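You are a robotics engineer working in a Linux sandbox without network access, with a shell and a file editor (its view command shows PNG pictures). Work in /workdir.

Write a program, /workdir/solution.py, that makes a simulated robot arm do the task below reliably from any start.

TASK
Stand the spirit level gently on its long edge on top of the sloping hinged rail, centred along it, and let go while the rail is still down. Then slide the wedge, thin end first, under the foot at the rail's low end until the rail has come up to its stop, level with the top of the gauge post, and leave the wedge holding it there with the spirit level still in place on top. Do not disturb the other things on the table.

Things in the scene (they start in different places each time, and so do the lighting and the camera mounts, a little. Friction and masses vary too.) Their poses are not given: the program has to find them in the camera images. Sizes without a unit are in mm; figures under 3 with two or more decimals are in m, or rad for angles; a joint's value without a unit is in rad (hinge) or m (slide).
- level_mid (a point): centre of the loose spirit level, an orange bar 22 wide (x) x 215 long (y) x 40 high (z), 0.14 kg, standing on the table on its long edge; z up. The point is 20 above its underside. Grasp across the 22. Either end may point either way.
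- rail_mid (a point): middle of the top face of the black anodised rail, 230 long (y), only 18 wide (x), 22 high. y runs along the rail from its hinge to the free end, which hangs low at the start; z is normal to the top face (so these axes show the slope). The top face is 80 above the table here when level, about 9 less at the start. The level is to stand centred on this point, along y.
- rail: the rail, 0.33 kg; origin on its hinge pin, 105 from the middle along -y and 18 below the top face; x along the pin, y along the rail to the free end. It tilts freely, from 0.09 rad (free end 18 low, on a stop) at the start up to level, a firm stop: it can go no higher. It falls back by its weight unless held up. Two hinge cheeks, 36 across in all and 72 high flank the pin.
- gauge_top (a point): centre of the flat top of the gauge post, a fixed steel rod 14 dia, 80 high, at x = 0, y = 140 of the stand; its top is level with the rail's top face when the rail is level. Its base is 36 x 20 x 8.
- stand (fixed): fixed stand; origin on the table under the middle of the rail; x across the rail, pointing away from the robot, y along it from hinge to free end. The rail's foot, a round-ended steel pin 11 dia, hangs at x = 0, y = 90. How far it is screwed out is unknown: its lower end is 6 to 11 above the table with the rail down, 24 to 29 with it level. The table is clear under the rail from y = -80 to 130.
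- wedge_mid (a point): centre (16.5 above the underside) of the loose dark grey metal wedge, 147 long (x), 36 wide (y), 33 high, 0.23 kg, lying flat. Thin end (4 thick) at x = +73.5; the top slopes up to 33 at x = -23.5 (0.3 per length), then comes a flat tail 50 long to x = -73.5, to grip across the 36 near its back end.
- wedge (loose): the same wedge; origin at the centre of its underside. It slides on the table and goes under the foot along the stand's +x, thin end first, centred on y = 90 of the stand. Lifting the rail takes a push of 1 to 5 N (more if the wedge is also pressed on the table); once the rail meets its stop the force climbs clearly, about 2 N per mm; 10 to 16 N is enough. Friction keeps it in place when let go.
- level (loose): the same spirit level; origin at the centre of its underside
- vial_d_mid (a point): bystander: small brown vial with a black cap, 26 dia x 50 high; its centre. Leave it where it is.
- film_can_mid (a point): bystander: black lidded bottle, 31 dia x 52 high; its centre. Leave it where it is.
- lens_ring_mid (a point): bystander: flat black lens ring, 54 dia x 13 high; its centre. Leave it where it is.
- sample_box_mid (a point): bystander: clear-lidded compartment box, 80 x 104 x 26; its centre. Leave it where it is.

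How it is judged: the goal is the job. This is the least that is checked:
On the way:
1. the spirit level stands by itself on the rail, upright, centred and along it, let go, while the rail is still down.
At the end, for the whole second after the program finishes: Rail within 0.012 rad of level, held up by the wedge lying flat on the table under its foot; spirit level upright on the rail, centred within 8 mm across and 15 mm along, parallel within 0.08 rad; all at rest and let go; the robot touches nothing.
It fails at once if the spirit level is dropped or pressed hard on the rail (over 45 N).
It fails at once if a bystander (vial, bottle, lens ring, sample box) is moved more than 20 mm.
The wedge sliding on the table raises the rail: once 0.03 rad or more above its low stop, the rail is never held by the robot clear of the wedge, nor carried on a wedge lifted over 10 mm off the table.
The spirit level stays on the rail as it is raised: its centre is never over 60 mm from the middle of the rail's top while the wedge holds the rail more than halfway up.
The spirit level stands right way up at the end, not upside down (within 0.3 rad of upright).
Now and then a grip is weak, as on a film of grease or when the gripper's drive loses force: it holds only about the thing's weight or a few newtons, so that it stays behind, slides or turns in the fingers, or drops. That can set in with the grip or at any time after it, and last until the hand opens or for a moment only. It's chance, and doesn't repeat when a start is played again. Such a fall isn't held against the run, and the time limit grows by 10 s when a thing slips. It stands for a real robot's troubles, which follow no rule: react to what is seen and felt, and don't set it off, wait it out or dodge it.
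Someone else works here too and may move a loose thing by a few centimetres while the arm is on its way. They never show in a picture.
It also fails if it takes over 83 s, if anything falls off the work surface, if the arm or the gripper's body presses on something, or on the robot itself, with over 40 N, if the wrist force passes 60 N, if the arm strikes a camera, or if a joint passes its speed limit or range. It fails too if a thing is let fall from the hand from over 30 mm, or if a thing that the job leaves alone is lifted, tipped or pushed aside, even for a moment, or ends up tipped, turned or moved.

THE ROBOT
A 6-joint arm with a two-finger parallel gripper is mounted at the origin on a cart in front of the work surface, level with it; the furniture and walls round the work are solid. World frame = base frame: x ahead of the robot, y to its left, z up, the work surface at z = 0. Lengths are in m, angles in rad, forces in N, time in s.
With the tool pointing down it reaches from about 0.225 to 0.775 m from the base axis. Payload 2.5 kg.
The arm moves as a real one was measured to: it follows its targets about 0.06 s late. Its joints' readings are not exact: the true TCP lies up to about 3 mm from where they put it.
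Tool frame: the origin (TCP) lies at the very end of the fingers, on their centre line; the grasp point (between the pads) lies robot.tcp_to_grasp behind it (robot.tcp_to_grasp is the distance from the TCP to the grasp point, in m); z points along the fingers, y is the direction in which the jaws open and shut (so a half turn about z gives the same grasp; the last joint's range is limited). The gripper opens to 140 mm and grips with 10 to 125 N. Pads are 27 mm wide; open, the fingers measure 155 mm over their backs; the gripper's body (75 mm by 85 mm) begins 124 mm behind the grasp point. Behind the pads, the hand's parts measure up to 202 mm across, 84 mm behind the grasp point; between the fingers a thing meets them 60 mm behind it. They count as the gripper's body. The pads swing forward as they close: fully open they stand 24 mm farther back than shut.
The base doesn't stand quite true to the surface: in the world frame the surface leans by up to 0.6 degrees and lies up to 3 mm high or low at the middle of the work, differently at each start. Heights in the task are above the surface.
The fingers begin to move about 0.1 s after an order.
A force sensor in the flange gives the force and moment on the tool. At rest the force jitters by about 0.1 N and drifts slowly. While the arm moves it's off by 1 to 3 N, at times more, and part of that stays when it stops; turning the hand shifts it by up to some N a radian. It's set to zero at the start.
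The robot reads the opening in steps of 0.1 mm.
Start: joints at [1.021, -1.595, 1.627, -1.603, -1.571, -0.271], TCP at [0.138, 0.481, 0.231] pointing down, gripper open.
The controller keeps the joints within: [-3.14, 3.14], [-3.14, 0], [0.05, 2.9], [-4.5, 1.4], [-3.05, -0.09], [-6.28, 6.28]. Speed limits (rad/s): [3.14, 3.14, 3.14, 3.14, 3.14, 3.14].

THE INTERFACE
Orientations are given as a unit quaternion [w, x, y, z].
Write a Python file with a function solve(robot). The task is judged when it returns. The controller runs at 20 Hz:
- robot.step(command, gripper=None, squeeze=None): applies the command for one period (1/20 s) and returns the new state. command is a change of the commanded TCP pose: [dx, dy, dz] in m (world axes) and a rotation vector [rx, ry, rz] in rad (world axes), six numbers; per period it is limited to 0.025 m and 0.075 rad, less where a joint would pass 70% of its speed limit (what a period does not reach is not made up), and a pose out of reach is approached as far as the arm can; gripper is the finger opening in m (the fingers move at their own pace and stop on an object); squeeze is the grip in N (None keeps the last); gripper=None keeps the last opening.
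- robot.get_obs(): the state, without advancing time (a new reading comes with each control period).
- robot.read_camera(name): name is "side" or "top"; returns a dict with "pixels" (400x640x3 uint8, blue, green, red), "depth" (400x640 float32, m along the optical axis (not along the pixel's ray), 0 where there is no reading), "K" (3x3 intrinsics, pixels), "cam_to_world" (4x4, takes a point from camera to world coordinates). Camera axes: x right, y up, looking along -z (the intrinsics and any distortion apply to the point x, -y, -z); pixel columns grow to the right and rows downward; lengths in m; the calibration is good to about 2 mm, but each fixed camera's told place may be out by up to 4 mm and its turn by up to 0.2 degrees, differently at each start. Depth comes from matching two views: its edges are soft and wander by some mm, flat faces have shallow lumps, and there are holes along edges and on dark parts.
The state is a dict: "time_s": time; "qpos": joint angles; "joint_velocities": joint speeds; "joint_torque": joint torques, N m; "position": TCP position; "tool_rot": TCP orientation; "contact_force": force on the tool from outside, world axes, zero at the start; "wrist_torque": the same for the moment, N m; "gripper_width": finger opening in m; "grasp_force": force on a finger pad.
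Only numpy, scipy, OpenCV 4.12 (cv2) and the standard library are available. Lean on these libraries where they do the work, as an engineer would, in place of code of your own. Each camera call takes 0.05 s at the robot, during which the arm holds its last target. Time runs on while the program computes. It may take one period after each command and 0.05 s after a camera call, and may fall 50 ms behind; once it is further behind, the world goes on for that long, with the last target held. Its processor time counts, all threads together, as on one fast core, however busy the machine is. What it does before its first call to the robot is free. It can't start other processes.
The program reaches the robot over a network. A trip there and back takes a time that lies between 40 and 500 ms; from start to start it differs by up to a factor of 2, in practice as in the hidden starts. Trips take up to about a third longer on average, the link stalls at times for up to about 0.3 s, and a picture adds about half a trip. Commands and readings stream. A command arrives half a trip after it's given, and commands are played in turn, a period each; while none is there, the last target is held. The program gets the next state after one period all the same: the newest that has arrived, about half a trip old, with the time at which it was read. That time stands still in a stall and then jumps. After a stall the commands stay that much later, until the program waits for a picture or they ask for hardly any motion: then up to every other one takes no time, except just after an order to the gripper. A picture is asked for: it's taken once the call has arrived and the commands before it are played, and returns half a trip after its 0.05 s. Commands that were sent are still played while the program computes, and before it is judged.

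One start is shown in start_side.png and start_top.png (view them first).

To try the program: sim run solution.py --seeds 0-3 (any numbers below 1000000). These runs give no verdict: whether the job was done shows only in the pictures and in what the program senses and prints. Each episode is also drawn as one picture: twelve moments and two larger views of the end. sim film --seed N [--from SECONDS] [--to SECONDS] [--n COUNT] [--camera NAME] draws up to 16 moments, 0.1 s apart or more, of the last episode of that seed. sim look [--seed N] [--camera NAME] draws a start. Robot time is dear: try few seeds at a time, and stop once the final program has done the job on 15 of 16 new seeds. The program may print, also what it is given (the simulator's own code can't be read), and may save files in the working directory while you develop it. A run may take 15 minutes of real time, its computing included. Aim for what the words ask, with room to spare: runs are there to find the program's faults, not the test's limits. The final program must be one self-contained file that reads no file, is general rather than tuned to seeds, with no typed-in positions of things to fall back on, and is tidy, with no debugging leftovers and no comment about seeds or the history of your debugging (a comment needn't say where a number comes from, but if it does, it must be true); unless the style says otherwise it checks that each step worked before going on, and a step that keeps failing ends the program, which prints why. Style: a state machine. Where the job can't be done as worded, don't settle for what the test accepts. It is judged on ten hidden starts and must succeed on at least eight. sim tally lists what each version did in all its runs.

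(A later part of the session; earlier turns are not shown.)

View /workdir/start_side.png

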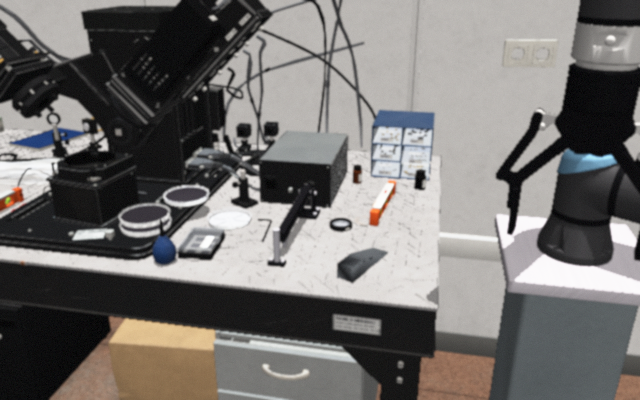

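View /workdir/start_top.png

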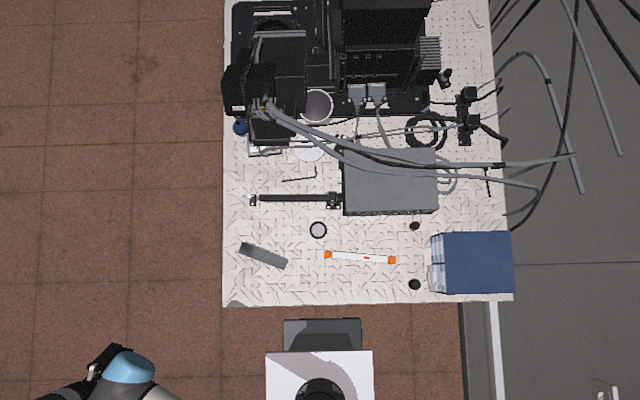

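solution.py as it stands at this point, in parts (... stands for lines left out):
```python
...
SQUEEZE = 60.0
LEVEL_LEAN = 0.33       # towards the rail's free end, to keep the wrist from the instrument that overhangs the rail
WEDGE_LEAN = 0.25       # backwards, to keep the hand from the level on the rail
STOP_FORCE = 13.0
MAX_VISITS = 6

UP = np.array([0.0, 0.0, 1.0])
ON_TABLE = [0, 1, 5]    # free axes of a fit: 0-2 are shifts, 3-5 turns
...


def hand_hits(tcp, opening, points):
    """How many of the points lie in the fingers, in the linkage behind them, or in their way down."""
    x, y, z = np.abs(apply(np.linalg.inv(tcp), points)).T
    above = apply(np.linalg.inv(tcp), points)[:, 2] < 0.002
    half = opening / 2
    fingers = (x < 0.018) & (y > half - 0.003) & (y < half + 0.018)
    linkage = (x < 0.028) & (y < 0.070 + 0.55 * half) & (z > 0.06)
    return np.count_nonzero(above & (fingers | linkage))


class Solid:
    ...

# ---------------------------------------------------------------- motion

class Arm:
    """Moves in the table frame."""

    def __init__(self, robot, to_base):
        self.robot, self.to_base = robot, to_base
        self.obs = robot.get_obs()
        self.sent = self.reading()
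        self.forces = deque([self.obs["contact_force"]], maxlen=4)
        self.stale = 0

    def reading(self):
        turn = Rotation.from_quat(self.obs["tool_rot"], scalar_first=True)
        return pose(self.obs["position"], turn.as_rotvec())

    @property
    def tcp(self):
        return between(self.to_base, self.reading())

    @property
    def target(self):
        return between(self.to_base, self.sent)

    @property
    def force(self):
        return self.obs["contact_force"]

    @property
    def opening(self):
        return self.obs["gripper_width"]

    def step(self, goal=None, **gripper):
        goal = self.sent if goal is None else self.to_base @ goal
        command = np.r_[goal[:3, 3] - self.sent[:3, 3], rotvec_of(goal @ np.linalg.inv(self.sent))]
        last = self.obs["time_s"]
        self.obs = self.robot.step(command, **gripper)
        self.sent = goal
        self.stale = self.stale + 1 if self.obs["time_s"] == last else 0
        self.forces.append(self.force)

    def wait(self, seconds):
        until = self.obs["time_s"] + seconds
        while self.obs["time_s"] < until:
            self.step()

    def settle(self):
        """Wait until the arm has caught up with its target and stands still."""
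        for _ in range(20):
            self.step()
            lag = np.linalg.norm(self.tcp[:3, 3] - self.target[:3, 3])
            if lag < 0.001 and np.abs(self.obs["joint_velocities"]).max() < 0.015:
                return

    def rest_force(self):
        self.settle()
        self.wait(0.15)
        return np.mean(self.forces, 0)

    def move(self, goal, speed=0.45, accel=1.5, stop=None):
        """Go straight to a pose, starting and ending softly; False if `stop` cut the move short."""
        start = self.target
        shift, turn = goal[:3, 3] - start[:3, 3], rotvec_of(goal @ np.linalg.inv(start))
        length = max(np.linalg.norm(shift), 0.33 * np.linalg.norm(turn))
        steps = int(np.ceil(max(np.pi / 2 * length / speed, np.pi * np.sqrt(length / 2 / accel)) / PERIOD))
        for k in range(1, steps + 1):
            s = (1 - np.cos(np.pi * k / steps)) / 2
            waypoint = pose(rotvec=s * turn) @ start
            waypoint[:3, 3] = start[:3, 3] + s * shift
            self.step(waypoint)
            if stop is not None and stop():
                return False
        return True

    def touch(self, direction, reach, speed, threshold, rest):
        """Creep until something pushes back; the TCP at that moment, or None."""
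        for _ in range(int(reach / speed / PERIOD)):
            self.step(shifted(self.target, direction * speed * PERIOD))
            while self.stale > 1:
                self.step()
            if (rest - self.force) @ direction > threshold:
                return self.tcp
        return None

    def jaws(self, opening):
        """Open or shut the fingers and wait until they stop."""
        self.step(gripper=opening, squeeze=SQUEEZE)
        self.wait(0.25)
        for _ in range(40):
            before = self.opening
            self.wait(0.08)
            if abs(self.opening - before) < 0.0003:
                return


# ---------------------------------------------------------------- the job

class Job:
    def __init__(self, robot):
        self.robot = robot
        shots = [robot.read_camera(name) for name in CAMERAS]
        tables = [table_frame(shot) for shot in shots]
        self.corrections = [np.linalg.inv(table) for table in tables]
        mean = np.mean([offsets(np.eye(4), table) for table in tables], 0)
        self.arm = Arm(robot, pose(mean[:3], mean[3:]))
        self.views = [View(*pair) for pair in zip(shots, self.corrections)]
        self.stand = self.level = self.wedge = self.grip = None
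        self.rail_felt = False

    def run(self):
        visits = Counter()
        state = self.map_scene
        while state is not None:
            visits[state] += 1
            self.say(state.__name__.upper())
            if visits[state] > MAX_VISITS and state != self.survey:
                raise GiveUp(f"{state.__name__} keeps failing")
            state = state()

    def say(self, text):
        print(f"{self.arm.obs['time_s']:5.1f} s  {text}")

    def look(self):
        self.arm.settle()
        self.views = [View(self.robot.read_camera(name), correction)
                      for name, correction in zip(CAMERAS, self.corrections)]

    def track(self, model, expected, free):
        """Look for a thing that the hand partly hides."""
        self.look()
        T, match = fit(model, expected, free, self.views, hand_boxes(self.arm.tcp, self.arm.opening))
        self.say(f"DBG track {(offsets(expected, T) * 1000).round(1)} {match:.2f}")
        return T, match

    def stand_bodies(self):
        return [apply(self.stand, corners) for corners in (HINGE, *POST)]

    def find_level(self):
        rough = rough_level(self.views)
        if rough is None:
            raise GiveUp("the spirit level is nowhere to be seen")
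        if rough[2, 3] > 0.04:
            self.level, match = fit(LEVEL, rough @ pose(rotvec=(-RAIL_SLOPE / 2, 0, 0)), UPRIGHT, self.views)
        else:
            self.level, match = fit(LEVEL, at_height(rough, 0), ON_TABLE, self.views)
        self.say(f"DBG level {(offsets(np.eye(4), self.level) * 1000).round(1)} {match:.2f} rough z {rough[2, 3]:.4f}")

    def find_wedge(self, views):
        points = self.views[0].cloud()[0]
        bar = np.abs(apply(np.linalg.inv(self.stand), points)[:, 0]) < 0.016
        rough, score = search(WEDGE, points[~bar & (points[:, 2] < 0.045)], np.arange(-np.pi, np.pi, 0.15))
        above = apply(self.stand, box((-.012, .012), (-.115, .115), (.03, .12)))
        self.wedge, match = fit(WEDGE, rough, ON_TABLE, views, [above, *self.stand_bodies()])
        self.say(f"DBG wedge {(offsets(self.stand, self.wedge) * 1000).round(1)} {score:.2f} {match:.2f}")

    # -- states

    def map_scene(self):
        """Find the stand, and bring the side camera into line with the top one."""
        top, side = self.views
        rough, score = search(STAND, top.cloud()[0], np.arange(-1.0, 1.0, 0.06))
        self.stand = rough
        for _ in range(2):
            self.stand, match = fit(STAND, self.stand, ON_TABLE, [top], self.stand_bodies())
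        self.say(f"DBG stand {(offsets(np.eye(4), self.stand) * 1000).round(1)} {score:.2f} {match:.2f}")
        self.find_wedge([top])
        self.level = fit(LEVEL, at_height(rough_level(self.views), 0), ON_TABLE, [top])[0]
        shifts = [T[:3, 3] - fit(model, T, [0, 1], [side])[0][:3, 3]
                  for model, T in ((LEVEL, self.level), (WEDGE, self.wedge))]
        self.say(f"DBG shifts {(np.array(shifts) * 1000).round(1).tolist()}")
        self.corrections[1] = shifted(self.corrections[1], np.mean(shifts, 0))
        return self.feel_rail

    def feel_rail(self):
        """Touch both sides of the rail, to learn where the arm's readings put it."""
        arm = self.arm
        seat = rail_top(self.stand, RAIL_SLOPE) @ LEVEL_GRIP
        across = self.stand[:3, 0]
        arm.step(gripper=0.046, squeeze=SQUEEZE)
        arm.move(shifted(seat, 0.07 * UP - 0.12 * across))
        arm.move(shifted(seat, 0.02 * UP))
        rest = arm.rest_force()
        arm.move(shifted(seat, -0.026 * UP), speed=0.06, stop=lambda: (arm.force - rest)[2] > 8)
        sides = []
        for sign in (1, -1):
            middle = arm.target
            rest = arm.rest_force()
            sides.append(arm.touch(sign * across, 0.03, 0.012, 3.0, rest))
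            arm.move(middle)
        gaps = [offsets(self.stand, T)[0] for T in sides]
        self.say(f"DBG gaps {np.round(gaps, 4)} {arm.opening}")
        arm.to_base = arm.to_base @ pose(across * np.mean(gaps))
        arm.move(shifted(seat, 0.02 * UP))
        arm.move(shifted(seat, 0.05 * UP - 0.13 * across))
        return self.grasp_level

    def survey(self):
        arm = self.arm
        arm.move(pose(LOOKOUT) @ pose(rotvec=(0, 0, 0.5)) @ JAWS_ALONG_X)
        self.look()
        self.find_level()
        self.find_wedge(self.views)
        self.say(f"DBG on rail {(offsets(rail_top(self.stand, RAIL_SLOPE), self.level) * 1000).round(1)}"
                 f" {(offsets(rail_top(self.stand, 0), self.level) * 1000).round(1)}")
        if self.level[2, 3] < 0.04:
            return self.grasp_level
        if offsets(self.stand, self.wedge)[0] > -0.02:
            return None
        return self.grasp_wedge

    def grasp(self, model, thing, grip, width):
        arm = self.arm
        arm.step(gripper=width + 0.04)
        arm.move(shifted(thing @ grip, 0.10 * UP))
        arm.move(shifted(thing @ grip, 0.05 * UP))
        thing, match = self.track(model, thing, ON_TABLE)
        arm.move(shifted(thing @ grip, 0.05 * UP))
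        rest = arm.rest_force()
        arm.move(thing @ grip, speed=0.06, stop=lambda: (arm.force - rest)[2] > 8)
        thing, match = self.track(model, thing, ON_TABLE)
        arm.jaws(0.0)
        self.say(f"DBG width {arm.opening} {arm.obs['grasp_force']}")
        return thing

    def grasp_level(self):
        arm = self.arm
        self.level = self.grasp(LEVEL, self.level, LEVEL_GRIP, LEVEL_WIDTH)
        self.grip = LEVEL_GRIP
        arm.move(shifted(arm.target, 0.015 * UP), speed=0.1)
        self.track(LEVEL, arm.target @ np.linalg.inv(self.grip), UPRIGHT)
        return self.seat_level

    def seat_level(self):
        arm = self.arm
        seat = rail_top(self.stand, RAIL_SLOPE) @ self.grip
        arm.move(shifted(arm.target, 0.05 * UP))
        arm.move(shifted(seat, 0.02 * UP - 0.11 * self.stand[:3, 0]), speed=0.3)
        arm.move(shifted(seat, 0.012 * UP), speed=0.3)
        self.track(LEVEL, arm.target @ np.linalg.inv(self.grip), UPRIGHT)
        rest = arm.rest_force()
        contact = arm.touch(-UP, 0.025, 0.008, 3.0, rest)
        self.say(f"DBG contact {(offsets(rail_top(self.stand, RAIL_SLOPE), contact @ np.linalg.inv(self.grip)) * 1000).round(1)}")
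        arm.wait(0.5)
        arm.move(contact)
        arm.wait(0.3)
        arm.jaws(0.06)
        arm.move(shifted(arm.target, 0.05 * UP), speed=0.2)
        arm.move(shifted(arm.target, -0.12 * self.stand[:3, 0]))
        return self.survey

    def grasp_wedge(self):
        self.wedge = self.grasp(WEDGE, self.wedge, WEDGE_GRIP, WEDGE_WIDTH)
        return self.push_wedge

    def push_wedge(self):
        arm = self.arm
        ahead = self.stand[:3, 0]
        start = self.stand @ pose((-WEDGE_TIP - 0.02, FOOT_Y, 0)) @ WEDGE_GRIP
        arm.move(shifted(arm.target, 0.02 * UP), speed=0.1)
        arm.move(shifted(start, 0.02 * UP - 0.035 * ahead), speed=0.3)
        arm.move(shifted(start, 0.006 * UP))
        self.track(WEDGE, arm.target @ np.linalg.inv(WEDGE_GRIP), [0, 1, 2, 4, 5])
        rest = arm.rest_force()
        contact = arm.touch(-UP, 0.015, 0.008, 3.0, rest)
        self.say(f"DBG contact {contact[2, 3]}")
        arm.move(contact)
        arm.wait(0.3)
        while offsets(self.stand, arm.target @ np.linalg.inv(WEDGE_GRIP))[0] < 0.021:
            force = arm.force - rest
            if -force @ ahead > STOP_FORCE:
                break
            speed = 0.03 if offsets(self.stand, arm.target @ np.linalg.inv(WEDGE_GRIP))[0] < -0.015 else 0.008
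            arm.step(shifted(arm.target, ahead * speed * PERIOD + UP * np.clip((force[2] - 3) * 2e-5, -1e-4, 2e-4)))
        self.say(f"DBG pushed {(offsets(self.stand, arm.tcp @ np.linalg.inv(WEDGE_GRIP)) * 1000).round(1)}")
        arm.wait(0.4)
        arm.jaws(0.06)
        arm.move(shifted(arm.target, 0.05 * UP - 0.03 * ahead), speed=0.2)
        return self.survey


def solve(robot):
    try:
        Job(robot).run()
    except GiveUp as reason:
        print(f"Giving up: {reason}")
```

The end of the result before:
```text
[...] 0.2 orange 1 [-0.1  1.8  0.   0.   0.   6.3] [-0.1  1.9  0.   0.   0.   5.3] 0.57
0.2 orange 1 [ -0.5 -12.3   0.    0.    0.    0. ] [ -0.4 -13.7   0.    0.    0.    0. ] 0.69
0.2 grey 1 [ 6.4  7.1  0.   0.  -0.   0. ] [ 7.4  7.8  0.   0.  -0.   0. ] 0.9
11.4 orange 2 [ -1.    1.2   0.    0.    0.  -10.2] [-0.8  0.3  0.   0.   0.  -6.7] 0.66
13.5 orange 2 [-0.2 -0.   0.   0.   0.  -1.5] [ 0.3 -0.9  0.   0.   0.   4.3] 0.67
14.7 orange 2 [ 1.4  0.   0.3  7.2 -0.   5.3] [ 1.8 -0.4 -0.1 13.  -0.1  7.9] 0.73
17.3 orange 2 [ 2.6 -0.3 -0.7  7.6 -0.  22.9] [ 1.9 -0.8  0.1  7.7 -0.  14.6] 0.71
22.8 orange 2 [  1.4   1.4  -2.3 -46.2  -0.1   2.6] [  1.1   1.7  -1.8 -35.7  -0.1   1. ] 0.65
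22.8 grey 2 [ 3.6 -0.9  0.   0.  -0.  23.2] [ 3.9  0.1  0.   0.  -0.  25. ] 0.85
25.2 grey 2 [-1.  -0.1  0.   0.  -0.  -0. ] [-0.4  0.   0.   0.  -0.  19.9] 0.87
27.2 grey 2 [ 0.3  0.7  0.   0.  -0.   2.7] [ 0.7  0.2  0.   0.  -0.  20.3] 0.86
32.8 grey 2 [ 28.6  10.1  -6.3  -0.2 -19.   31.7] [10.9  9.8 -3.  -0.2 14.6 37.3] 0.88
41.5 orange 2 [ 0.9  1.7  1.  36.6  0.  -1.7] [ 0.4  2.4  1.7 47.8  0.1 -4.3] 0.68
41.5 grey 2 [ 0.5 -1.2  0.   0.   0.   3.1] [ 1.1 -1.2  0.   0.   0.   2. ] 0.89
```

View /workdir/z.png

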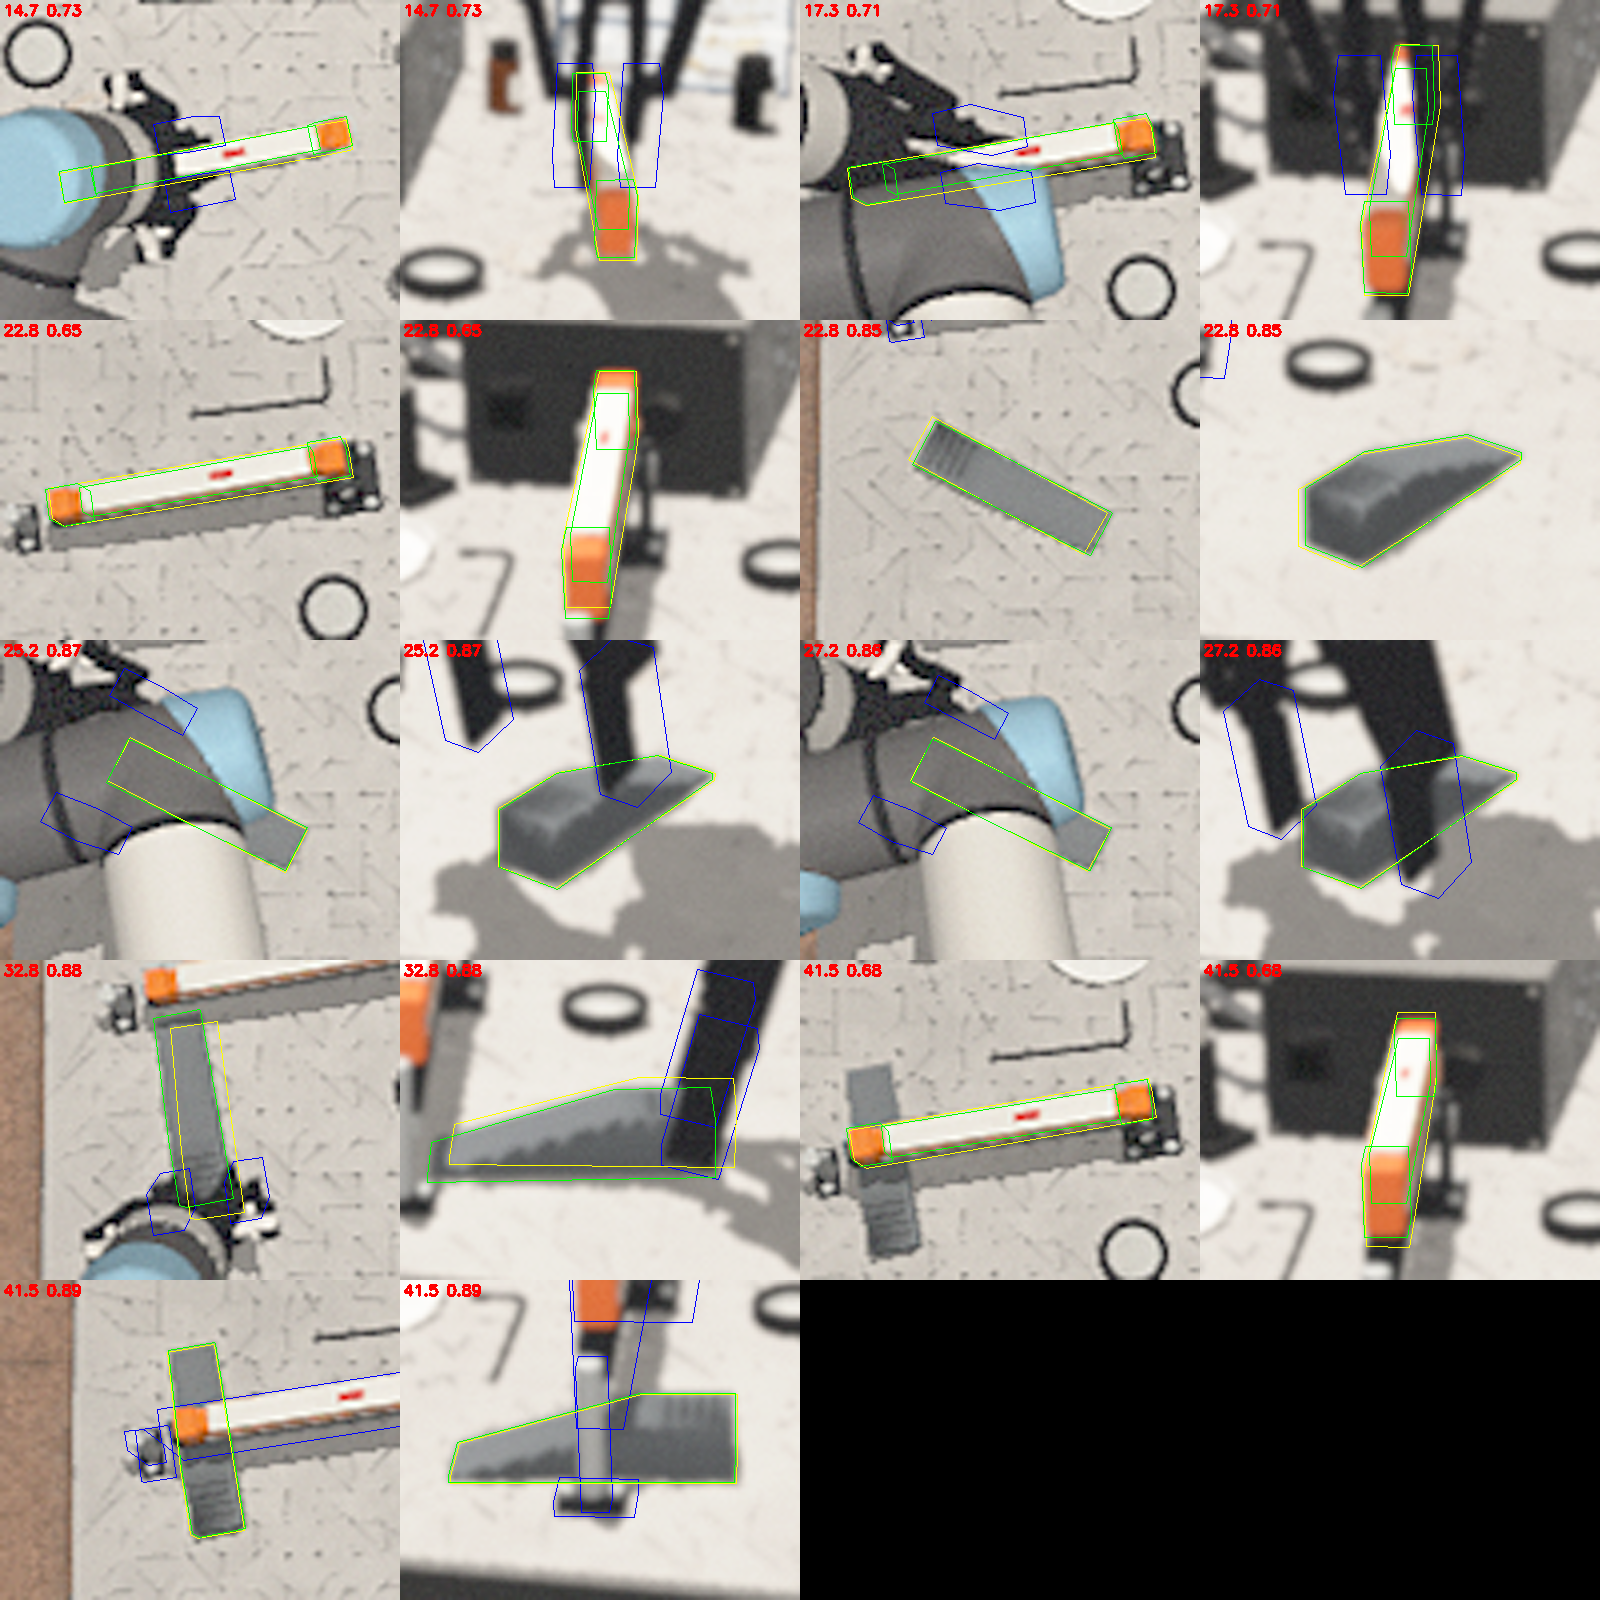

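```bash
cd /workdir; python3 - <<'E'
s=open('solution.py').read()
def rep(a,b):
    global s
    assert s.count(a)==1,a
    s=s.replace(a,b)
def span(a,b,new):
    global s
    i=s.index(a); j=s.index(b,i) if b else len(s)
    s=s[:i]+new+s[j:]
rep('''    x, y, z = np.abs(apply(np.linalg.inv(tcp), points)).T
    above = apply(np.linalg.inv(tcp), points)[:, 2] < 0.002
    half = opening / 2
    fingers = (x < 0.018) & (y > half - 0.003) & (y < half + 0.018)
    linkage = (x < 0.028) & (y < 0.070 + 0.55 * half) & (z > 0.06)
    return np.count_nonzero(above & (fingers | linkage))
''','''    local = apply(np.linalg.inv(tcp), points)
    (x, y), back, half = np.abs(local[:, :2]).T, -local[:, 2], opening / 2
    fingers = (x < 0.018) & (y > half - 0.003) & (y < half + 0.016) & (back > -0.002)
    linkage = (x < 0.026) & (y < 0.068 + 0.55 * half) & (back > 0.065)
    return np.count_nonzero(fingers | linkage)
''')
rep('''in the fingers, in the linkage behind them, or in their way down."""''','''in the way of the fingers or of the linkage behind them."""''')
rep('''STOP_FORCE = 13.0
MAX_VISITS = 6
''','''TOUCH_FORCE = 4.0
STOP_FORCE = (12.0, 16.0)
GOOD_MATCH = 0.45
MAX_VISITS = 5
''')
span('class Arm:',None,'''class Arm:
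    """Moves in the table frame."""

    def __init__(self, robot, to_base):
        self.robot, self.to_base = robot, to_base
        self.obs = robot.get_obs()
        self.sent = self.reading()
        self.forces = deque([self.force], maxlen=3)

    def reading(self):
        turn = Rotation.from_quat(self.obs["tool_rot"], scalar_first=True)
        return pose(self.obs["position"], turn.as_rotvec())

    @property
    def tcp(self):
        return between(self.to_base, self.reading())

    @property
    def target(self):
        return between(self.to_base, self.sent)

    @property
    def lag(self):
        return np.linalg.norm(self.sent[:3, 3] - self.obs["position"])

    @property
    def force(self):
        return self.obs["contact_force"]

    @property
    def opening(self):
        return self.obs["gripper_width"]

    def step(self, goal=None, **gripper):
        goal = self.sent if goal is None else self.to_base @ goal
        command = np.r_[goal[:3, 3] - self.sent[:3, 3], rotvec_of(goal @ np.linalg.inv(self.sent))]
        self.obs = self.robot.step(command, **gripper)
        self.sent = goal
        self.forces.append(self.force)

    def wait(self, seconds):
        until = self.obs["time_s"] + seconds
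        while self.obs["time_s"] < until:
            self.step()

    def settle(self):
        """Wait until the arm stands still at its target; if it never gets there, go on from where it is."""
        until = self.obs["time_s"] + 1.5
        while self.lag > 0.001 or np.abs(self.obs["joint_velocities"]).max() > 0.02:
            self.step()
            if self.obs["time_s"] > until:
                self.sent = self.reading()
                return

    def rest_force(self):
        self.settle()
        self.wait(0.1)
        return np.mean(self.forces, 0)

    def move(self, goal, speed=0.45, accel=1.5, stop=lambda: False):
        """Go straight to a pose, starting and ending softly; False if `stop` cut the move short."""
        start = self.target
        shift, turn = goal[:3, 3] - start[:3, 3], rotvec_of(goal @ np.linalg.inv(start))
        length = max(np.linalg.norm(shift), 0.33 * np.linalg.norm(turn))
        steps = int(np.ceil(max(np.pi / 2 * length / speed, np.pi * np.sqrt(length / 2 / accel)) / PERIOD))
        for k in range(1, steps + 1):
            s = (1 - np.cos(np.pi * k / steps)) / 2
            waypoint = pose(rotvec=s * turn) @ start
            waypoint[:3, 3] = start[:3, 3] + s * shift
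            self.step(waypoint)
            if stop():
                return False
        return True

    def creep(self, velocity):
        """One slow step, held back while the readings trail, so that a stalled link cannot build up force."""
        if self.lag < 0.0004 + 0.15 * np.linalg.norm(velocity):
            return self.step(shifted(self.target, velocity * PERIOD))
        return self.step()

    def touch(self, direction, reach, speed=0.010):
        """Creep until something pushes back and rest lightly on it; False if nothing does within reach."""
        rest, start = self.rest_force(), self.target[:3, 3]
        until = self.obs["time_s"] + 2 + 4 * reach / speed
        while (self.tcp[:3, 3] - start) @ direction < reach and self.obs["time_s"] < until:
            self.creep(direction * speed)
            if (rest - self.force) @ direction > TOUCH_FORCE:
                contact = self.tcp
                self.wait(0.1)
                if (rest - self.force) @ direction > TOUCH_FORCE:       # else it was a jolt of the sensor
                    self.move(shifted(self.target, contact[:3, 3] - self.target[:3, 3]))
                    return True
        return False

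    def jaws(self, opening):
        """Open or shut the fingers and wait until they have done so."""
        self.step(gripper=opening, squeeze=SQUEEZE)
        start, until = self.opening, self.obs["time_s"] + 1.5
        while self.obs["time_s"] < until and abs(self.opening - opening) > 0.002:
            before = self.opening
            self.wait(0.08)
            if abs(self.opening - before) < 0.0003 and abs(self.opening - start) > 0.002:
                return


# ---------------------------------------------------------------- the job

class Job:
    """The states are the methods in the last part; each returns the next one, or None when the job is done."""

    def __init__(self, robot):
        self.robot = robot
        shots = [robot.read_camera(name) for name in CAMERAS]
        tables = [table_frame(shot) for shot in shots]
        self.corrections = [np.linalg.inv(table) for table in tables]
        self.views = [View(*pair) for pair in zip(shots, self.corrections)]
        mean = np.mean([offsets(np.eye(4), table) for table in tables], 0)
        self.arm = Arm(robot, pose(mean[:3], mean[3:]))
        self.stand = self.level = self.wedge = None
        self.points = None              # of the last unhindered look
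        self.grip = None                # the tool in the frame of the thing that it holds
        self.rail_felt = self.stop_felt = False
        self.low_end = None             # height of the level's low end on the rail before it is raised

    def run(self):
        visits = Counter()
        state = self.map_scene
        while state is not None:
            visits[state] += 1
            if visits[state] > MAX_VISITS * (3 if state == self.survey else 1):
                raise GiveUp(f"{state.__name__} keeps failing")
            self.say(state.__name__.upper())
            state = state()
        self.say("done: the wedge holds the rail level, with the spirit level on top")

    def say(self, text):
        print(f"{self.arm.obs['time_s']:5.1f} s  {text}")

    def retry(self, reason):
        self.say(f"  {reason}")
        return self.survey

    # ------------------------------------------------------------ seeing

    def look(self):
        self.arm.settle()
        self.views = [View(self.robot.read_camera(name), correction)
                      for name, correction in zip(CAMERAS, self.corrections)]

    def fittings(self):
        return [apply(self.stand, corners) for corners in FITTINGS]

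    def hiding_wedge(self):
        """The stand's parts, and the rail with whatever is on it."""
        return [*self.fittings(), apply(self.stand, box((-.012, .012), (-.115, .115), (.03, .12)))]

    def track(self, model, expected, free):
        """Offsets from its expected pose of a thing that the hand partly hides; None if it is not there."""
        self.look()
        hidden_by = finger_boxes(self.arm.tcp, self.arm.opening) + (self.hiding_wedge() if model is WEDGE else [])
        T, match = fit(model, expected, free, self.views, hidden_by)
        self.say(f"DBG track {(offsets(expected, T) * 1000).round(1)} {match:.2f}")
        return offsets(expected, T) if match > GOOD_MATCH else None

    def held(self):
        """Where the thing in the hand should be."""
        return self.arm.target @ np.linalg.inv(self.grip)

    def find_level(self, views):
        rough = rough_level(self.views)
        if rough is None:
            return None
        if rough[2, 3] > 0.04:
            level, match = fit(LEVEL, rough @ pose(rotvec=(-RAIL_SLOPE / 2, 0, 0)), UPRIGHT, views)
        else:
            level, match = fit(LEVEL, at_height(rough, 0), ON_TABLE, views)
        self.say(f"DBG level {(offsets(np.eye(4), level) * 1000).round(1)} {match:.2f} rough z {rough[2, 3]:.4f}")
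        return level if match > GOOD_MATCH - 0.05 and rough[2, 3] > -0.009 else None

    def find_wedge(self, views):
        points = self.views[0].cloud()[0]
        x, y, z = np.abs(apply(np.linalg.inv(self.stand), points)).T
        open_table = ((x > 0.018) | (y > 0.15)) & (z < 0.045)
        rough, score = search(WEDGE, points[open_table], np.arange(-np.pi, np.pi, 0.15))
        wedge, match = fit(WEDGE, rough, ON_TABLE, views, self.hiding_wedge())
        self.say(f"DBG wedge {(offsets(self.stand, wedge) * 1000).round(1)} {score:.2f} {match:.2f}")
        return wedge if match > GOOD_MATCH else None

    def wedge_in_slot(self):
        """Whether the wedge lies lined up with the foot, its tip at or under it."""
        x, y, _, _, _, yaw = offsets(self.wedge, self.stand @ pose((0, FOOT_Y, 0)))
        return -0.03 < x < WEDGE_TIP + 0.03 and abs(y) < (0.008 if x > WEDGE_TIP - 0.02 else 0.014) and abs(yaw) < 0.15

    # ------------------------------------------------------------ handling

    def free_grip(self, model, thing, grips, width):
        """The first grip, and the widest opening, for which the hand meets nothing else."""
        local = apply(np.linalg.inv(thing), self.points)
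        own = np.all((local > model.corners.min(0) - 0.012) & (local < model.corners.max(0) + 0.012), 1)
        others = self.points[~own & (self.points[:, 2] > max(0.010, thing[2, 3] + 0.02))]
        for grip in grips:
            for play in (0.040, 0.028, 0.018):
                if hand_hits(thing @ grip, width + play, others) < 8:
                    return grip, width + play
        raise GiveUp("there is no room for the hand round the thing to be gripped")

    def grasp(self, model, thing, grips, width):
        """Grip a thing after a last look at it; returns its pose, or None with the hand empty."""
        arm = self.arm
        grip, opening = self.free_grip(model, thing, grips, width)
        arm.step(gripper=opening, squeeze=SQUEEZE)
        self.approach(shifted(thing @ grip, 0.05 * UP))
        moved = self.track(model, thing, ON_TABLE)
        if moved is None or np.abs(moved[:2]).max() > 0.012 or abs(moved[5]) > 0.12:
            return None
        thing = thing @ pose(moved[:3], moved[3:])
        arm.move(shifted(thing @ grip, 0.04 * UP))
        arm.move(shifted(thing @ grip, 0.005 * UP), speed=0.10)
        if arm.touch(-UP, 0.004):
            arm.move(shifted(arm.target, 0.004 * UP))
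        self.grip = between(thing, arm.target)
        arm.jaws(0.0)
        self.say(f"DBG width {arm.opening} {arm.obs['grasp_force']:.1f} opening {opening}")
        if abs(arm.opening - width) > 0.007:
            arm.jaws(opening)
            return None
        return thing

    def approach(self, hover):
        """Come to a pose from above; near the stand, from the robot's side and with the hand already turned."""
        over = at_height(hover, max(hover[2, 3] + 0.01, 0.10))
        gap = -offsets(self.stand, hover)[0]
        if gap < 0.11:
            self.arm.move(shifted(over, (gap - 0.11) * self.stand[:3, 0]))
        self.arm.move(over)
        self.arm.move(hover)

    def carry(self, goal, width, speed=0.3):
        """Move with a thing in the hand; False as soon as the fingers have lost it."""
        return self.arm.move(goal, speed, accel=1.0, stop=lambda: self.arm.opening < width - 0.009)

    def let_go(self, width):
        self.arm.jaws(width + 0.024)

    def level_is_steady(self):
        """Look at the level in the hand, and take note if it has moved there; None if it is out of sight."""
        slip = self.track(LEVEL, self.held(), UPRIGHT)
        if slip is None:
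            return None
        if np.all(np.abs(slip[1:4]) < (0.005, 0.005, 0.05)):
            return True
        self.say(f"  the level has moved in the hand: {1000 * slip[1]:.0f} mm along, {1000 * slip[2]:.0f} mm up,"
                 f" {slip[3]:.2f} rad")
        self.grip = between(pose((0, *slip[1:3]), (slip[3], 0, 0)), self.grip)
        return False

    # ------------------------------------------------------------ states

    def map_scene(self):
        """Find the stand and the loose things, and bring the side camera into line with the top one."""
        top, side = self.views
        self.points = top.cloud()[0]
        self.stand, score = search(STAND, self.points, np.arange(-1.0, 1.0, 0.06))
        for _ in range(2):
            self.stand, match = fit(RAIL, self.stand, ON_TABLE, [top], self.fittings())
        self.say(f"DBG stand {(offsets(np.eye(4), self.stand) * 1000).round(1)} {score:.2f} {match:.2f}")
        self.level, self.wedge = self.find_level([top]), self.find_wedge([top])
        if min(score, match) < GOOD_MATCH or self.level is None or self.wedge is None:
            self.say("  cannot make out the rail, the level and the wedge")
            self.look()
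            return self.map_scene
        shift = np.mean([T[:3, 3] - fit(model, T, [0, 1], [side])[0][:3, 3]
                         for model, T in ((LEVEL, self.level), (WEDGE, self.wedge))], 0)
        self.say(f"DBG shift {(shift * 1000).round(1)}")
        self.corrections[1] = shifted(self.corrections[1], shift)
        self.arm.to_base = self.arm.to_base @ pose(-shift / 2)      # trust both cameras alike
        return self.feel_rail

    def feel_rail(self):
        """Touch both sides of the rail, to learn where the arm's own readings put it."""
        arm, across, play = self.arm, self.stand[:3, 0], 0.016
        seat = rail_top(self.stand, RAIL_SLOPE) @ LEVEL_GRIP
        arm.step(gripper=RAIL_WIDTH + 2 * play, squeeze=SQUEEZE)
        self.approach(shifted(seat, 0.015 * UP))
        arm.move(shifted(seat, -0.026 * UP), speed=0.08)
        sides = []
        if arm.touch(across, 2 * play, speed=0.012):
            sides.append(offsets(self.stand, arm.target)[0])
            arm.move(shifted(arm.target, (0.004 - 2 * play) * across), speed=0.08)
            if arm.touch(-across, 0.008):
                sides.append(offsets(self.stand, arm.target)[0])
        self.say(f"DBG sides {np.round(sides, 4)}")
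        self.rail_felt = len(sides) == 2 and abs(sides[0] - sides[1] - 2 * play) < 0.003
        if self.rail_felt:
            arm.to_base = arm.to_base @ pose(np.mean(sides) * across)
        arm.move(shifted(seat, -0.02 * UP))
        arm.move(shifted(seat, 0.025 * UP))
        if not self.rail_felt:
            self.say("  did not feel both sides of the rail")
            return self.feel_rail
        arm.move(shifted(seat, 0.04 * UP - 0.12 * across))
        return self.grasp_level

    def survey(self):
        """Draw back, see how things stand, and choose what to do next."""
        arm = self.arm
        arm.move(at_height(arm.target, max(arm.target[2, 3], 0.14)))
        arm.move(pose(LOOKOUT, (0, 0, 0.4)) @ JAWS_ALONG_X, speed=0.55)
        self.look()
        self.points = self.views[0].cloud()[0]
        self.level, self.wedge = self.find_level(self.views), self.find_wedge(self.views)
        if self.level is None:
            return self.retry("cannot find the spirit level standing upright")
        if self.wedge is None:
            return self.retry("cannot find the wedge lying flat")
        end = apply(between(self.stand, self.level), (0, 0.1075, 0))
        raised = self.low_end is not None and self.wedge_in_slot()
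        slope = RAIL_SLOPE - (end[2] - self.low_end) / (end[1] + 0.105) if raised else RAIL_SLOPE
        error = offsets(rail_top(self.stand, np.clip(slope, 0, RAIL_SLOPE)), self.level)
        self.say(f"DBG on rail {(error * 1000).round(1)} slope {slope:.4f}")
        if not raised:
            if np.any(np.abs(error[[0, 1, 2, 5]]) > (0.005, 0.009, 0.008, 0.05)):
                return self.grasp_level
            self.low_end = end[2]
        elif np.any(np.abs(error[[0, 1, 2, 5]]) > (0.008, 0.015, 0.010, 0.08)):
            raise GiveUp("the spirit level left its place while the rail was being raised")
        elif self.stop_felt and slope < 0.010:
            return None
        return self.grasp_wedge

    def grasp_level(self):
        grips = [shifted(LEVEL_GRIP, (0, along, 0)) for along in (0, 0.015, -0.015, 0.03, -0.03)]
        level = self.grasp(LEVEL, self.level, grips, LEVEL_WIDTH)
        if level is None:
            return self.retry("the level is not where it was")
        self.level = level
        self.carry(shifted(self.arm.target, 0.012 * UP), LEVEL_WIDTH, speed=0.08)
        return self.carry_level if self.level_is_steady() else self.put_level_back

    def carry_level(self):
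        """Bring the level over the rail, with a look at it before it gets there and one after."""
        arm, across = self.arm, self.stand[:3, 0]
        seat = rail_top(self.stand, RAIL_SLOPE)
        if self.level[2, 3] < 0.04:
            gate = shifted(seat, 0.025 * UP - 0.11 * across) @ self.grip
            if not (self.carry(shifted(arm.target, 0.05 * UP), LEVEL_WIDTH) and self.carry(gate, LEVEL_WIDTH)):
                return self.level_dropped
            if not self.level_is_steady():
                return self.put_level_back
        if not self.carry(shifted(seat, 0.014 * UP) @ self.grip, LEVEL_WIDTH):
            return self.level_dropped
        if not self.level_is_steady():
            arm.move(shifted(seat, 0.014 * UP) @ self.grip, speed=0.1)
        return self.seat_level

    def seat_level(self):
        felt = self.arm.touch(-UP, 0.019)
        self.say(f"DBG contact {felt} {(offsets(rail_top(self.stand, RAIL_SLOPE), self.held()) * 1000).round(1)}")
        self.arm.wait(0.15)
        self.let_go(LEVEL_WIDTH)
        return self.survey

    def put_level_back(self):
        """Set a level that is slipping down where it came from, to grip it afresh."""
        arm = self.arm
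        if arm.opening < LEVEL_WIDTH - 0.009:
            return self.level_dropped
        if not self.carry(shifted(self.level, 0.012 * UP) @ self.grip, LEVEL_WIDTH):
            return self.level_dropped
        arm.touch(-UP, 0.016)
        self.let_go(LEVEL_WIDTH)
        return self.survey

    def level_dropped(self):
        self.let_go(LEVEL_WIDTH)
        return self.retry("the level has slipped out of the hand")

    def grasp_wedge(self):
        self.stop_felt = False
        wedge = self.grasp(WEDGE, self.wedge, [WEDGE_GRIP], WEDGE_WIDTH)
        if wedge is None:
            return self.retry("the wedge is not where it was")
        self.wedge = wedge
        return self.push_wedge if self.wedge_in_slot() else self.stage_wedge

    def stage_wedge(self):
        """Lay the wedge on the table with its thin end just short of the foot."""
        arm, ahead = self.arm, self.stand[:3, 0]
        tip = apply(between(self.stand, self.wedge), (WEDGE_TIP, 0, 0))
        if tip[0] > -0.02:
            arm.move(shifted(arm.target, -(tip[0] + 0.02) * ahead), speed=0.06)
        start = self.stand @ pose((-WEDGE_TIP - 0.035, FOOT_Y, 0.016))
        for goal in (shifted(arm.target, 0.016 * UP), shifted(start, -0.02 * ahead) @ self.grip, start @ self.grip):
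            if not self.carry(goal, WEDGE_WIDTH, speed=0.4):
                self.let_go(WEDGE_WIDTH)
                return self.retry("the wedge has slipped out of the hand")
        landed = arm.touch(-UP, 0.021)
        height = self.held()[2, 3]
        self.say(f"DBG landed {landed} {height:.4f}")
        error = self.track(WEDGE, at_height(self.held(), 0), ON_TABLE) if landed and abs(height) < 0.003 else None
        if error is None or np.abs(error[:2]).max() > 0.016:
            self.let_go(WEDGE_WIDTH)
            return self.retry("the wedge has slipped in the hand")
        # Across the jaws the wedge cannot slip, so an error that way is the arm's against the cameras'.
        self.grip = between(pose((error[0], 0, 0)), self.grip)
        aim = arm.target
        arm.to_base = arm.to_base @ pose(-error[1] * self.stand[:3, 1])
        arm.move(aim, speed=0.05)
        return self.push_wedge

    def push_wedge(self):
        """Slide the wedge along the table until the force shows that the rail has met its stop."""
        arm, ahead = self.arm, self.held()[:3, 0]
        arm.move(shifted(arm.target, 0.0005 * UP))
        rest, floor = arm.rest_force(), arm.target[2, 3] - 0.0005
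        pushes = deque([3.0], maxlen=20)
        until = arm.obs["time_s"] + 15
        while not self.stop_felt and arm.obs["time_s"] < until:
            depth = offsets(self.stand, self.held())[0]
            if depth > 0.021:           # the foot is about to run off the top of the slope
                break
            force = np.mean(list(arm.forces)[-2:], 0) - rest
            rise = np.clip(0.0004 * (force[2] - 3), -0.002, 0.004)
            if not -0.0005 < arm.target[2, 3] + rise * PERIOD - floor < 0.0015:
                rise = 0.0
            arm.creep(ahead * (0.03 if depth < -0.018 else 0.008) + rise * UP)
            pushes.append(-force @ ahead)
            self.stop_felt = pushes[-1] > np.clip(np.median(pushes) + 8, *STOP_FORCE)
        arm.wait(0.2)
        self.say(f"DBG pushed {self.stop_felt} {(offsets(self.stand, self.held()) * 1000).round(1)} {np.median(pushes):.1f} {(arm.force - rest).round(1)}")
        self.let_go(WEDGE_WIDTH)
        arm.move(shifted(arm.target, 0.03 * UP - 0.015 * ahead))
        return self.survey if self.stop_felt else self.retry("did not feel the rail meet its stop")


def solve(robot):
    try:
        Job(robot).run()
    except GiveUp as reason:
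        print(f"Giving up: {reason}")
''')
open('solution.py','w').write(s)
E
cat solution.py wrap.txt > dev.py; time sim run dev.py --seeds 2-5
```

```text
seed 2: ran (47.09 s, 1.82 s of it while the program computed)
  peaks (forces smoothed over 0.04 s; joint_speed as a share of its limit): {'wrist_N': 17.98, 'joint_speed': 0.51}; upsets: ['level was moved 19 mm at 9.8 s']
  printed:
    LOG logs/226159_1285.pkl
      0.2 s  MAP_SCENE
      0.2 s  DBG stand [ 589.8   66.4    0.     0.     0.  -130. ] 0.87 0.83
      0.2 s  DBG level [ 429.8 -179.2    0.     0.     0.   101. ] 0.57 rough z -0.0002
      0.2 s  DBG wedge [ -165.2    27.1     0.      0.      0.  -1378.8] 0.90 0.82
      0.2 s  DBG shift [-1.6 -0.2  0. ]
      0.2 s  FEEL_RAIL
      7.9 s  DBG sides [ 0.0161 -0.0163]
      9.2 s  GRASP_LEVEL
     10.8 s  DBG track [16.1 -9.8  0.   0.   0.  -2.6] 0.67
     10.8 s    the level is not where it was
     10.8 s  SURVEY
     14.2 s  DBG level [ 446.7 -188.2    0.     0.     0.    97.9] 0.64 rough z -0.0009
     14.2 s  DBG wedge [ -165.4    26.9     0.      0.      0.  -1371.3] 0.90 0.87
     14.2 s  DBG on rail [-108.9 -264.8  -94.7   89.6  -10.3  227.8] slope 0.0900
     14.2 s  GRASP_LEVEL
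     16.8 s  DBG track [0.2 0.8 0.  0.  0.  0.5] 0.63
     19.0 s  DBG width 0.01919 60.6 opening 0.062
     19.4 s  DBG track [ 3.8 -0.4 -2.5 27.5 -0.   3.4] 0.74
     19.4 s  CARRY_LEVEL
     21.8 s  DBG track [ 3.1  1.9  0.5 17.2 -0.1 18.8] 0.72
     23.0 s  DBG track [ 2.7  0.7  1.6  2.3 -0.  21.2] 0.73
     23.0 s  SEAT_LEVEL
     25.2 s  DBG contact True [ 0.   0.1 -0.4 -0.  -0.   0. ]
     25.7 s  SURVEY
     27.4 s  DBG level [ 593.1   66.4   69.7  -81.2    5.4 -112.4] 0.65 rough z 0.0712
     27.4 s  DBG wedge [ -165.6    26.7     0.      0.      0.  -1369.7] 0.90 0.88
     27.4 s  DBG on rail [ 3.3 -0.8 -0.8  8.7 -0.7 17.5] slope 0.0900
     27.4 s  GRASP_WEDGE
     29.3 s  DBG track [ 0.4 -0.1  0.   0.  -0.  -2. ] 0.86
     31.6 s  DBG width 0.033835000000000004 59.8 opening 0.076
     31.6 s  STAGE_WEDGE
     36.2 s  DBG landed True 0.0003
     36.2 s  DBG track [  1.7   1.5   0.   -0.   -0.  -18.6] 0.86
     36.6 s  PUSH_WEDGE
     42.6 s  DBG pushed True [ 1.8 90.   0.8  0.  -0.  -0. ] 3.5 [-15.9   1.   11.2]
     43.3 s  SURVEY
     45.2 s  DBG level [ 593.2   64.4   79.1    7.4   -0.1 -114.7] 0.67 rough z 0.0782
     45.2 s  DBG wedge [ 0.6 90.8  0.   0.   0.  -6.9] 0.87 0.84
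     45.2 s  DBG on rail [ 3.6 -1.6 -0.9  7.8  0.3 15.3] slope 0.0003
     45.2 s  done: the wedge holds the rail level, with the spirit level on top
seed 3: ran (56.34 s, 2.26 s of it while the program computed)
  peaks (forces smoothed over 0.04 s; joint_speed as a share of its limit): {'wrist_N': 22.63, 'joint_speed': 0.5}; upsets: ['level was moved 25 mm at 2.3 s']
  printed:
    LOG logs/226159_1279.pkl
      0.2 s  MAP_SCENE
      0.2 s  DBG stand [576.7  54.1   0.    0.    0.   18. ] 0.87 0.83
      0.2 s  DBG level [ 422.8 -136.2    0.     0.     0.    49.8] 0.54 rough z -0.0015
      0.2 s  DBG wedge [ -141.1    65.4     0.     -0.     -0.  -2011.6] 0.91 0.82
      0.2 s  DBG shift [ 0.5 -2.1  0. ]
      0.2 s  FEEL_RAIL
      8.3 s  DBG sides [ 0.0208 -0.0115]
      9.6 s  GRASP_LEVEL
     11.0 s  DBG track [-11.5  23.    0.    0.    0.    8. ] 0.63
     11.0 s    the level is not where it was
     11.0 s  SURVEY
     13.0 s  DBG level [ 410.3 -115.3    0.     0.     0.    57.2] 0.61 rough z -0.0001
     13.0 s  DBG wedge [ -140.7    66.9     0.     -0.     -0.  -2007.7] 0.91 0.84
     13.0 s  DBG on rail [-169.4 -160.5  -85.3   90.    -1.8   39.1] slope 0.0900
     13.0 s  GRASP_LEVEL
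     15.3 s  DBG track [-0.1  1.5  0.   0.   0.   1.3] 0.62
     17.6 s  DBG width 0.018786 60.0 opening 0.062
     18.0 s  DBG track [ 3.1  0.4 -0.1 13.6 -0.   8.8] 0.67
     18.0 s  CARRY_LEVEL
     19.9 s  DBG track [ 2.7  0.1 -1.7 23.2 -0.1 13.4] 0.63
     21.2 s  DBG track [ 3.2 -0.  -2.5 23.1 -0.1 22.5] 0.67
     21.2 s  SEAT_LEVEL
     23.1 s  DBG contact True [-0.1 -0.1  1.5  0.  -0.  -0. ]
     23.6 s  SURVEY
     25.3 s  DBG level [579.8  52.8  70.8 -79.9  -0.6  34.2] 0.61 rough z 0.0729
     25.3 s  DBG wedge [ -140.7    66.7     0.     -0.     -0.  -2007.6] 0.90 0.84
     25.3 s  DBG on rail [ 3.1 -2.5  0.1 10.1 -0.6 16.2] slope 0.0900
     25.3 s  GRASP_WEDGE
     27.5 s  DBG track [-2.2 -0.9  0.   0.  -0.  15. ] 0.87
     29.8 s  DBG width 0.033532 59.5 opening 0.076
     29.8 s  STAGE_WEDGE
     34.6 s  DBG landed True 0.0067
     35.0 s    the wedge has slipped in the hand
     35.0 s  SURVEY
     36.9 s  DBG level [579.8  52.8  70.8 -80.2  -1.4  33.7] 0.61 rough z 0.0725
     36.9 s  DBG wedge [-105.6   89.3    0.     0.     0.     5.3] 0.90 0.88
     36.9 s  DBG on rail [ 3.1 -2.5  0.1  9.8 -1.4 15.6] slope 0.0900
     36.9 s  GRASP_WEDGE
     39.6 s  DBG track [ -2.4  -0.1   0.    0.    0.  -10.9] 0.86
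     42.0 s  DBG width 0.03333 61.1 opening 0.076
     42.0 s  STAGE_WEDGE
     45.1 s  DBG landed True 0.0004
     45.1 s  DBG track [-0.7  0.2  0.  -0.  -0.   7.4] 0.85
     45.5 s  PUSH_WEDGE
     51.8 s  DBG pushed True [ 4.5 90.   1.1  0.   0.  -0. ] 3.6 [-19.3  -1.4  12.6]
     52.5 s  SURVEY
     54.4 s  DBG level [579.8  52.   80.3   7.6   0.1  28.3] 0.66 rough z 0.0785
     54.4 s  DBG wedge [ 6.9 90.1  0.   0.   0.  35.1] 0.86 0.85
     54.4 s  DBG on rail [ 3.1 -2.1  0.3  7.6  0.1 10.3] slope -0.0001
     54.4 s  done: the wedge holds the rail level, with the spirit level on top
seed 4: ran (43.39 s, 1.5 s of it while the program computed)
  peaks (forces smoothed over 0.04 s; joint_speed as a share of its limit): {'wrist_N': 19.57, 'joint_speed': 0.51}
  printed:
    LOG logs/226159_1280.pkl
      0.2 s  MAP_SCENE
      0.2 s  DBG stand [ 617.9   69.5    0.     0.     0.  -128.7] 0.89 0.84
      0.2 s  DBG level [ 428.7 -136.9    0.     0.     0.   169.7] 0.56 rough z -0.0005
      0.2 s  DBG wedge [ -182.3    31.1     0.      0.      0.  -1486.2] 0.92 0.84
      0.2 s  DBG shift [-5.7  9.1  0. ]
      0.2 s  FEEL_RAIL
      8.1 s  DBG sides [ 0.0184 -0.0139]
      9.4 s  GRASP_LEVEL
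     10.9 s  DBG track [  0.4   0.9   0.    0.    0.  -16. ] 0.57
     13.2 s  DBG width 0.019392 64.3 opening 0.062
     13.6 s  DBG track [ 0.3  0.6 -0.5 22.2  0.  -2. ] 0.63
     13.6 s  CARRY_LEVEL
     15.8 s  DBG track [ 1.6  1.8 -1.5 24.6 -0.  34.5] 0.63
     17.1 s  DBG track [ 1.1  0.8 -0.6  7.   0.  32.6] 0.63
     17.1 s  SEAT_LEVEL
     19.0 s  DBG contact True [-0.1 -0.2  2.  -0.   0.  -0. ]
     19.5 s  SURVEY
     22.6 s  DBG level [ 619.3   69.6   70.   -79.7    5.1 -101.9] 0.60 rough z 0.0732
     22.6 s  DBG wedge [ -182.7    31.5     0.      0.      0.  -1478. ] 0.91 0.85
     22.6 s  DBG on rail [ 1.3 -0.9 -0.5 10.1 -1.3 26.7] slope 0.0900
     22.6 s  GRASP_WEDGE
     24.6 s  DBG track [-2.  -0.6  0.   0.  -0.   3.8] 0.81
     26.9 s  DBG width 0.034037 61.4 opening 0.076
     26.9 s  STAGE_WEDGE
     31.7 s  DBG landed True 0.0006
     31.7 s  DBG track [ -1.4  -2.   -0.   -0.    0.  -10.1] 0.86
     32.2 s  PUSH_WEDGE
     38.8 s  DBG pushed True [ 6.3 90.   1.5 -0.  -0.  -0. ] 3.5 [-17.5   1.6  10.1]
     39.5 s  SURVEY
     41.4 s  DBG level [ 619.2   68.4   79.5    8.7   -0.1 -101.1] 0.62 rough z 0.0795
     41.4 s  DBG wedge [ 6.5 89.4  0.   0.   0.   2.9] 0.87 0.84
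     41.4 s  DBG on rail [ 1.4 -0.9 -0.5  8.9  0.5 27.6] slope 0.0002
     41.4 s  done: the wedge holds the rail level, with the spirit level on top
seed 5: ran (42.89 s, 1.49 s of it while the program computed)
  peaks (forces smoothed over 0.04 s; joint_speed as a share of its limit): {'wrist_N': 21.85, 'joint_speed': 0.58}
  printed:
    LOG logs/226159_1282.pkl
      0.2 s  MAP_SCENE
      0.2 s  DBG stand [613.   80.2   0.    0.    0.  -66. ] 0.87 0.86
      0.2 s  DBG level [ 427.3 -169.1    0.     0.     0.   282.3] 0.56 rough z -0.0000
      0.2 s  DBG wedge [ -182.7    22.5     0.      0.      0.  -1146.6] 0.91 0.83
      0.2 s  DBG shift [-1.3  4.1  0. ]
      0.2 s  FEEL_RAIL
      8.2 s  DBG sides [ 0.0194 -0.0132]
      9.5 s  GRASP_LEVEL
     11.0 s  DBG track [ 0.5  0.6  0.   0.   0.  -8.4] 0.62
     13.2 s  DBG width 0.019089000000000002 60.7 opening 0.062
     13.6 s  DBG track [  1.9   1.2   0.5  29.7   0.  -17.3] 0.67
     13.6 s  CARRY_LEVEL
     16.0 s  DBG track [ 1.5  1.2 -1.4 26.  -0.2 27.2] 0.67
     17.2 s  DBG track [ 1.5  0.3  0.1  1.1 -0.1 31.2] 0.67
     17.2 s  SEAT_LEVEL
     19.2 s  DBG contact True [-0.1 -0.1  0.9  0.   0.   0. ]
     19.7 s  SURVEY
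     22.8 s  DBG level [614.9  79.9  70.2 -81.8   1.9 -47.4] 0.63 rough z 0.0709
     22.8 s  DBG wedge [ -183.2    23.      0.      0.      0.  -1138.1] 0.91 0.87
     22.8 s  DBG on rail [ 1.9 -1.4 -0.4  8.2 -1.7 18.6] slope 0.0900
     22.8 s  GRASP_WEDGE
     24.7 s  DBG track [-0.3 -0.   0.   0.  -0.   6.8] 0.87
     27.0 s  DBG width 0.033734 60.5 opening 0.076
     27.0 s  STAGE_WEDGE
     31.4 s  DBG landed True 0.0002
     31.6 s  DBG track [ -0.2   0.2  -0.   -0.   -0.  -16.4] 0.88
     31.9 s  PUSH_WEDGE
     38.4 s  DBG pushed True [ 6.7 90.   0.7  0.  -0.   0. ] 3.8 [-18.7   0.8  11.5]
     39.0 s  SURVEY
     41.0 s  DBG level [614.8  77.9  79.4   7.   -0.  -47.7] 0.65 rough z 0.0780
     41.0 s  DBG wedge [  5.9  90.5   0.    0.    0.  -12.8] 0.86 0.85
     41.0 s  DBG on rail [ 1.9 -2.3 -0.5  7.8  0.2 18.3] slope 0.0009
     41.0 s  done: the wedge holds the rail level, with the spirit level on top
seed 2 drawn, picture: /workdir/pics/film_12_2.png
seed 3 drawn, picture: /workdir/pics/film_12_3.png
seed 4 drawn, picture: /workdir/pics/film_12_4.png
seed 5 drawn, picture: /workdir/pics/film_12_5.png
4 run

real	1m9.859s
user	0m0.031s
sys	0m0.007s
```

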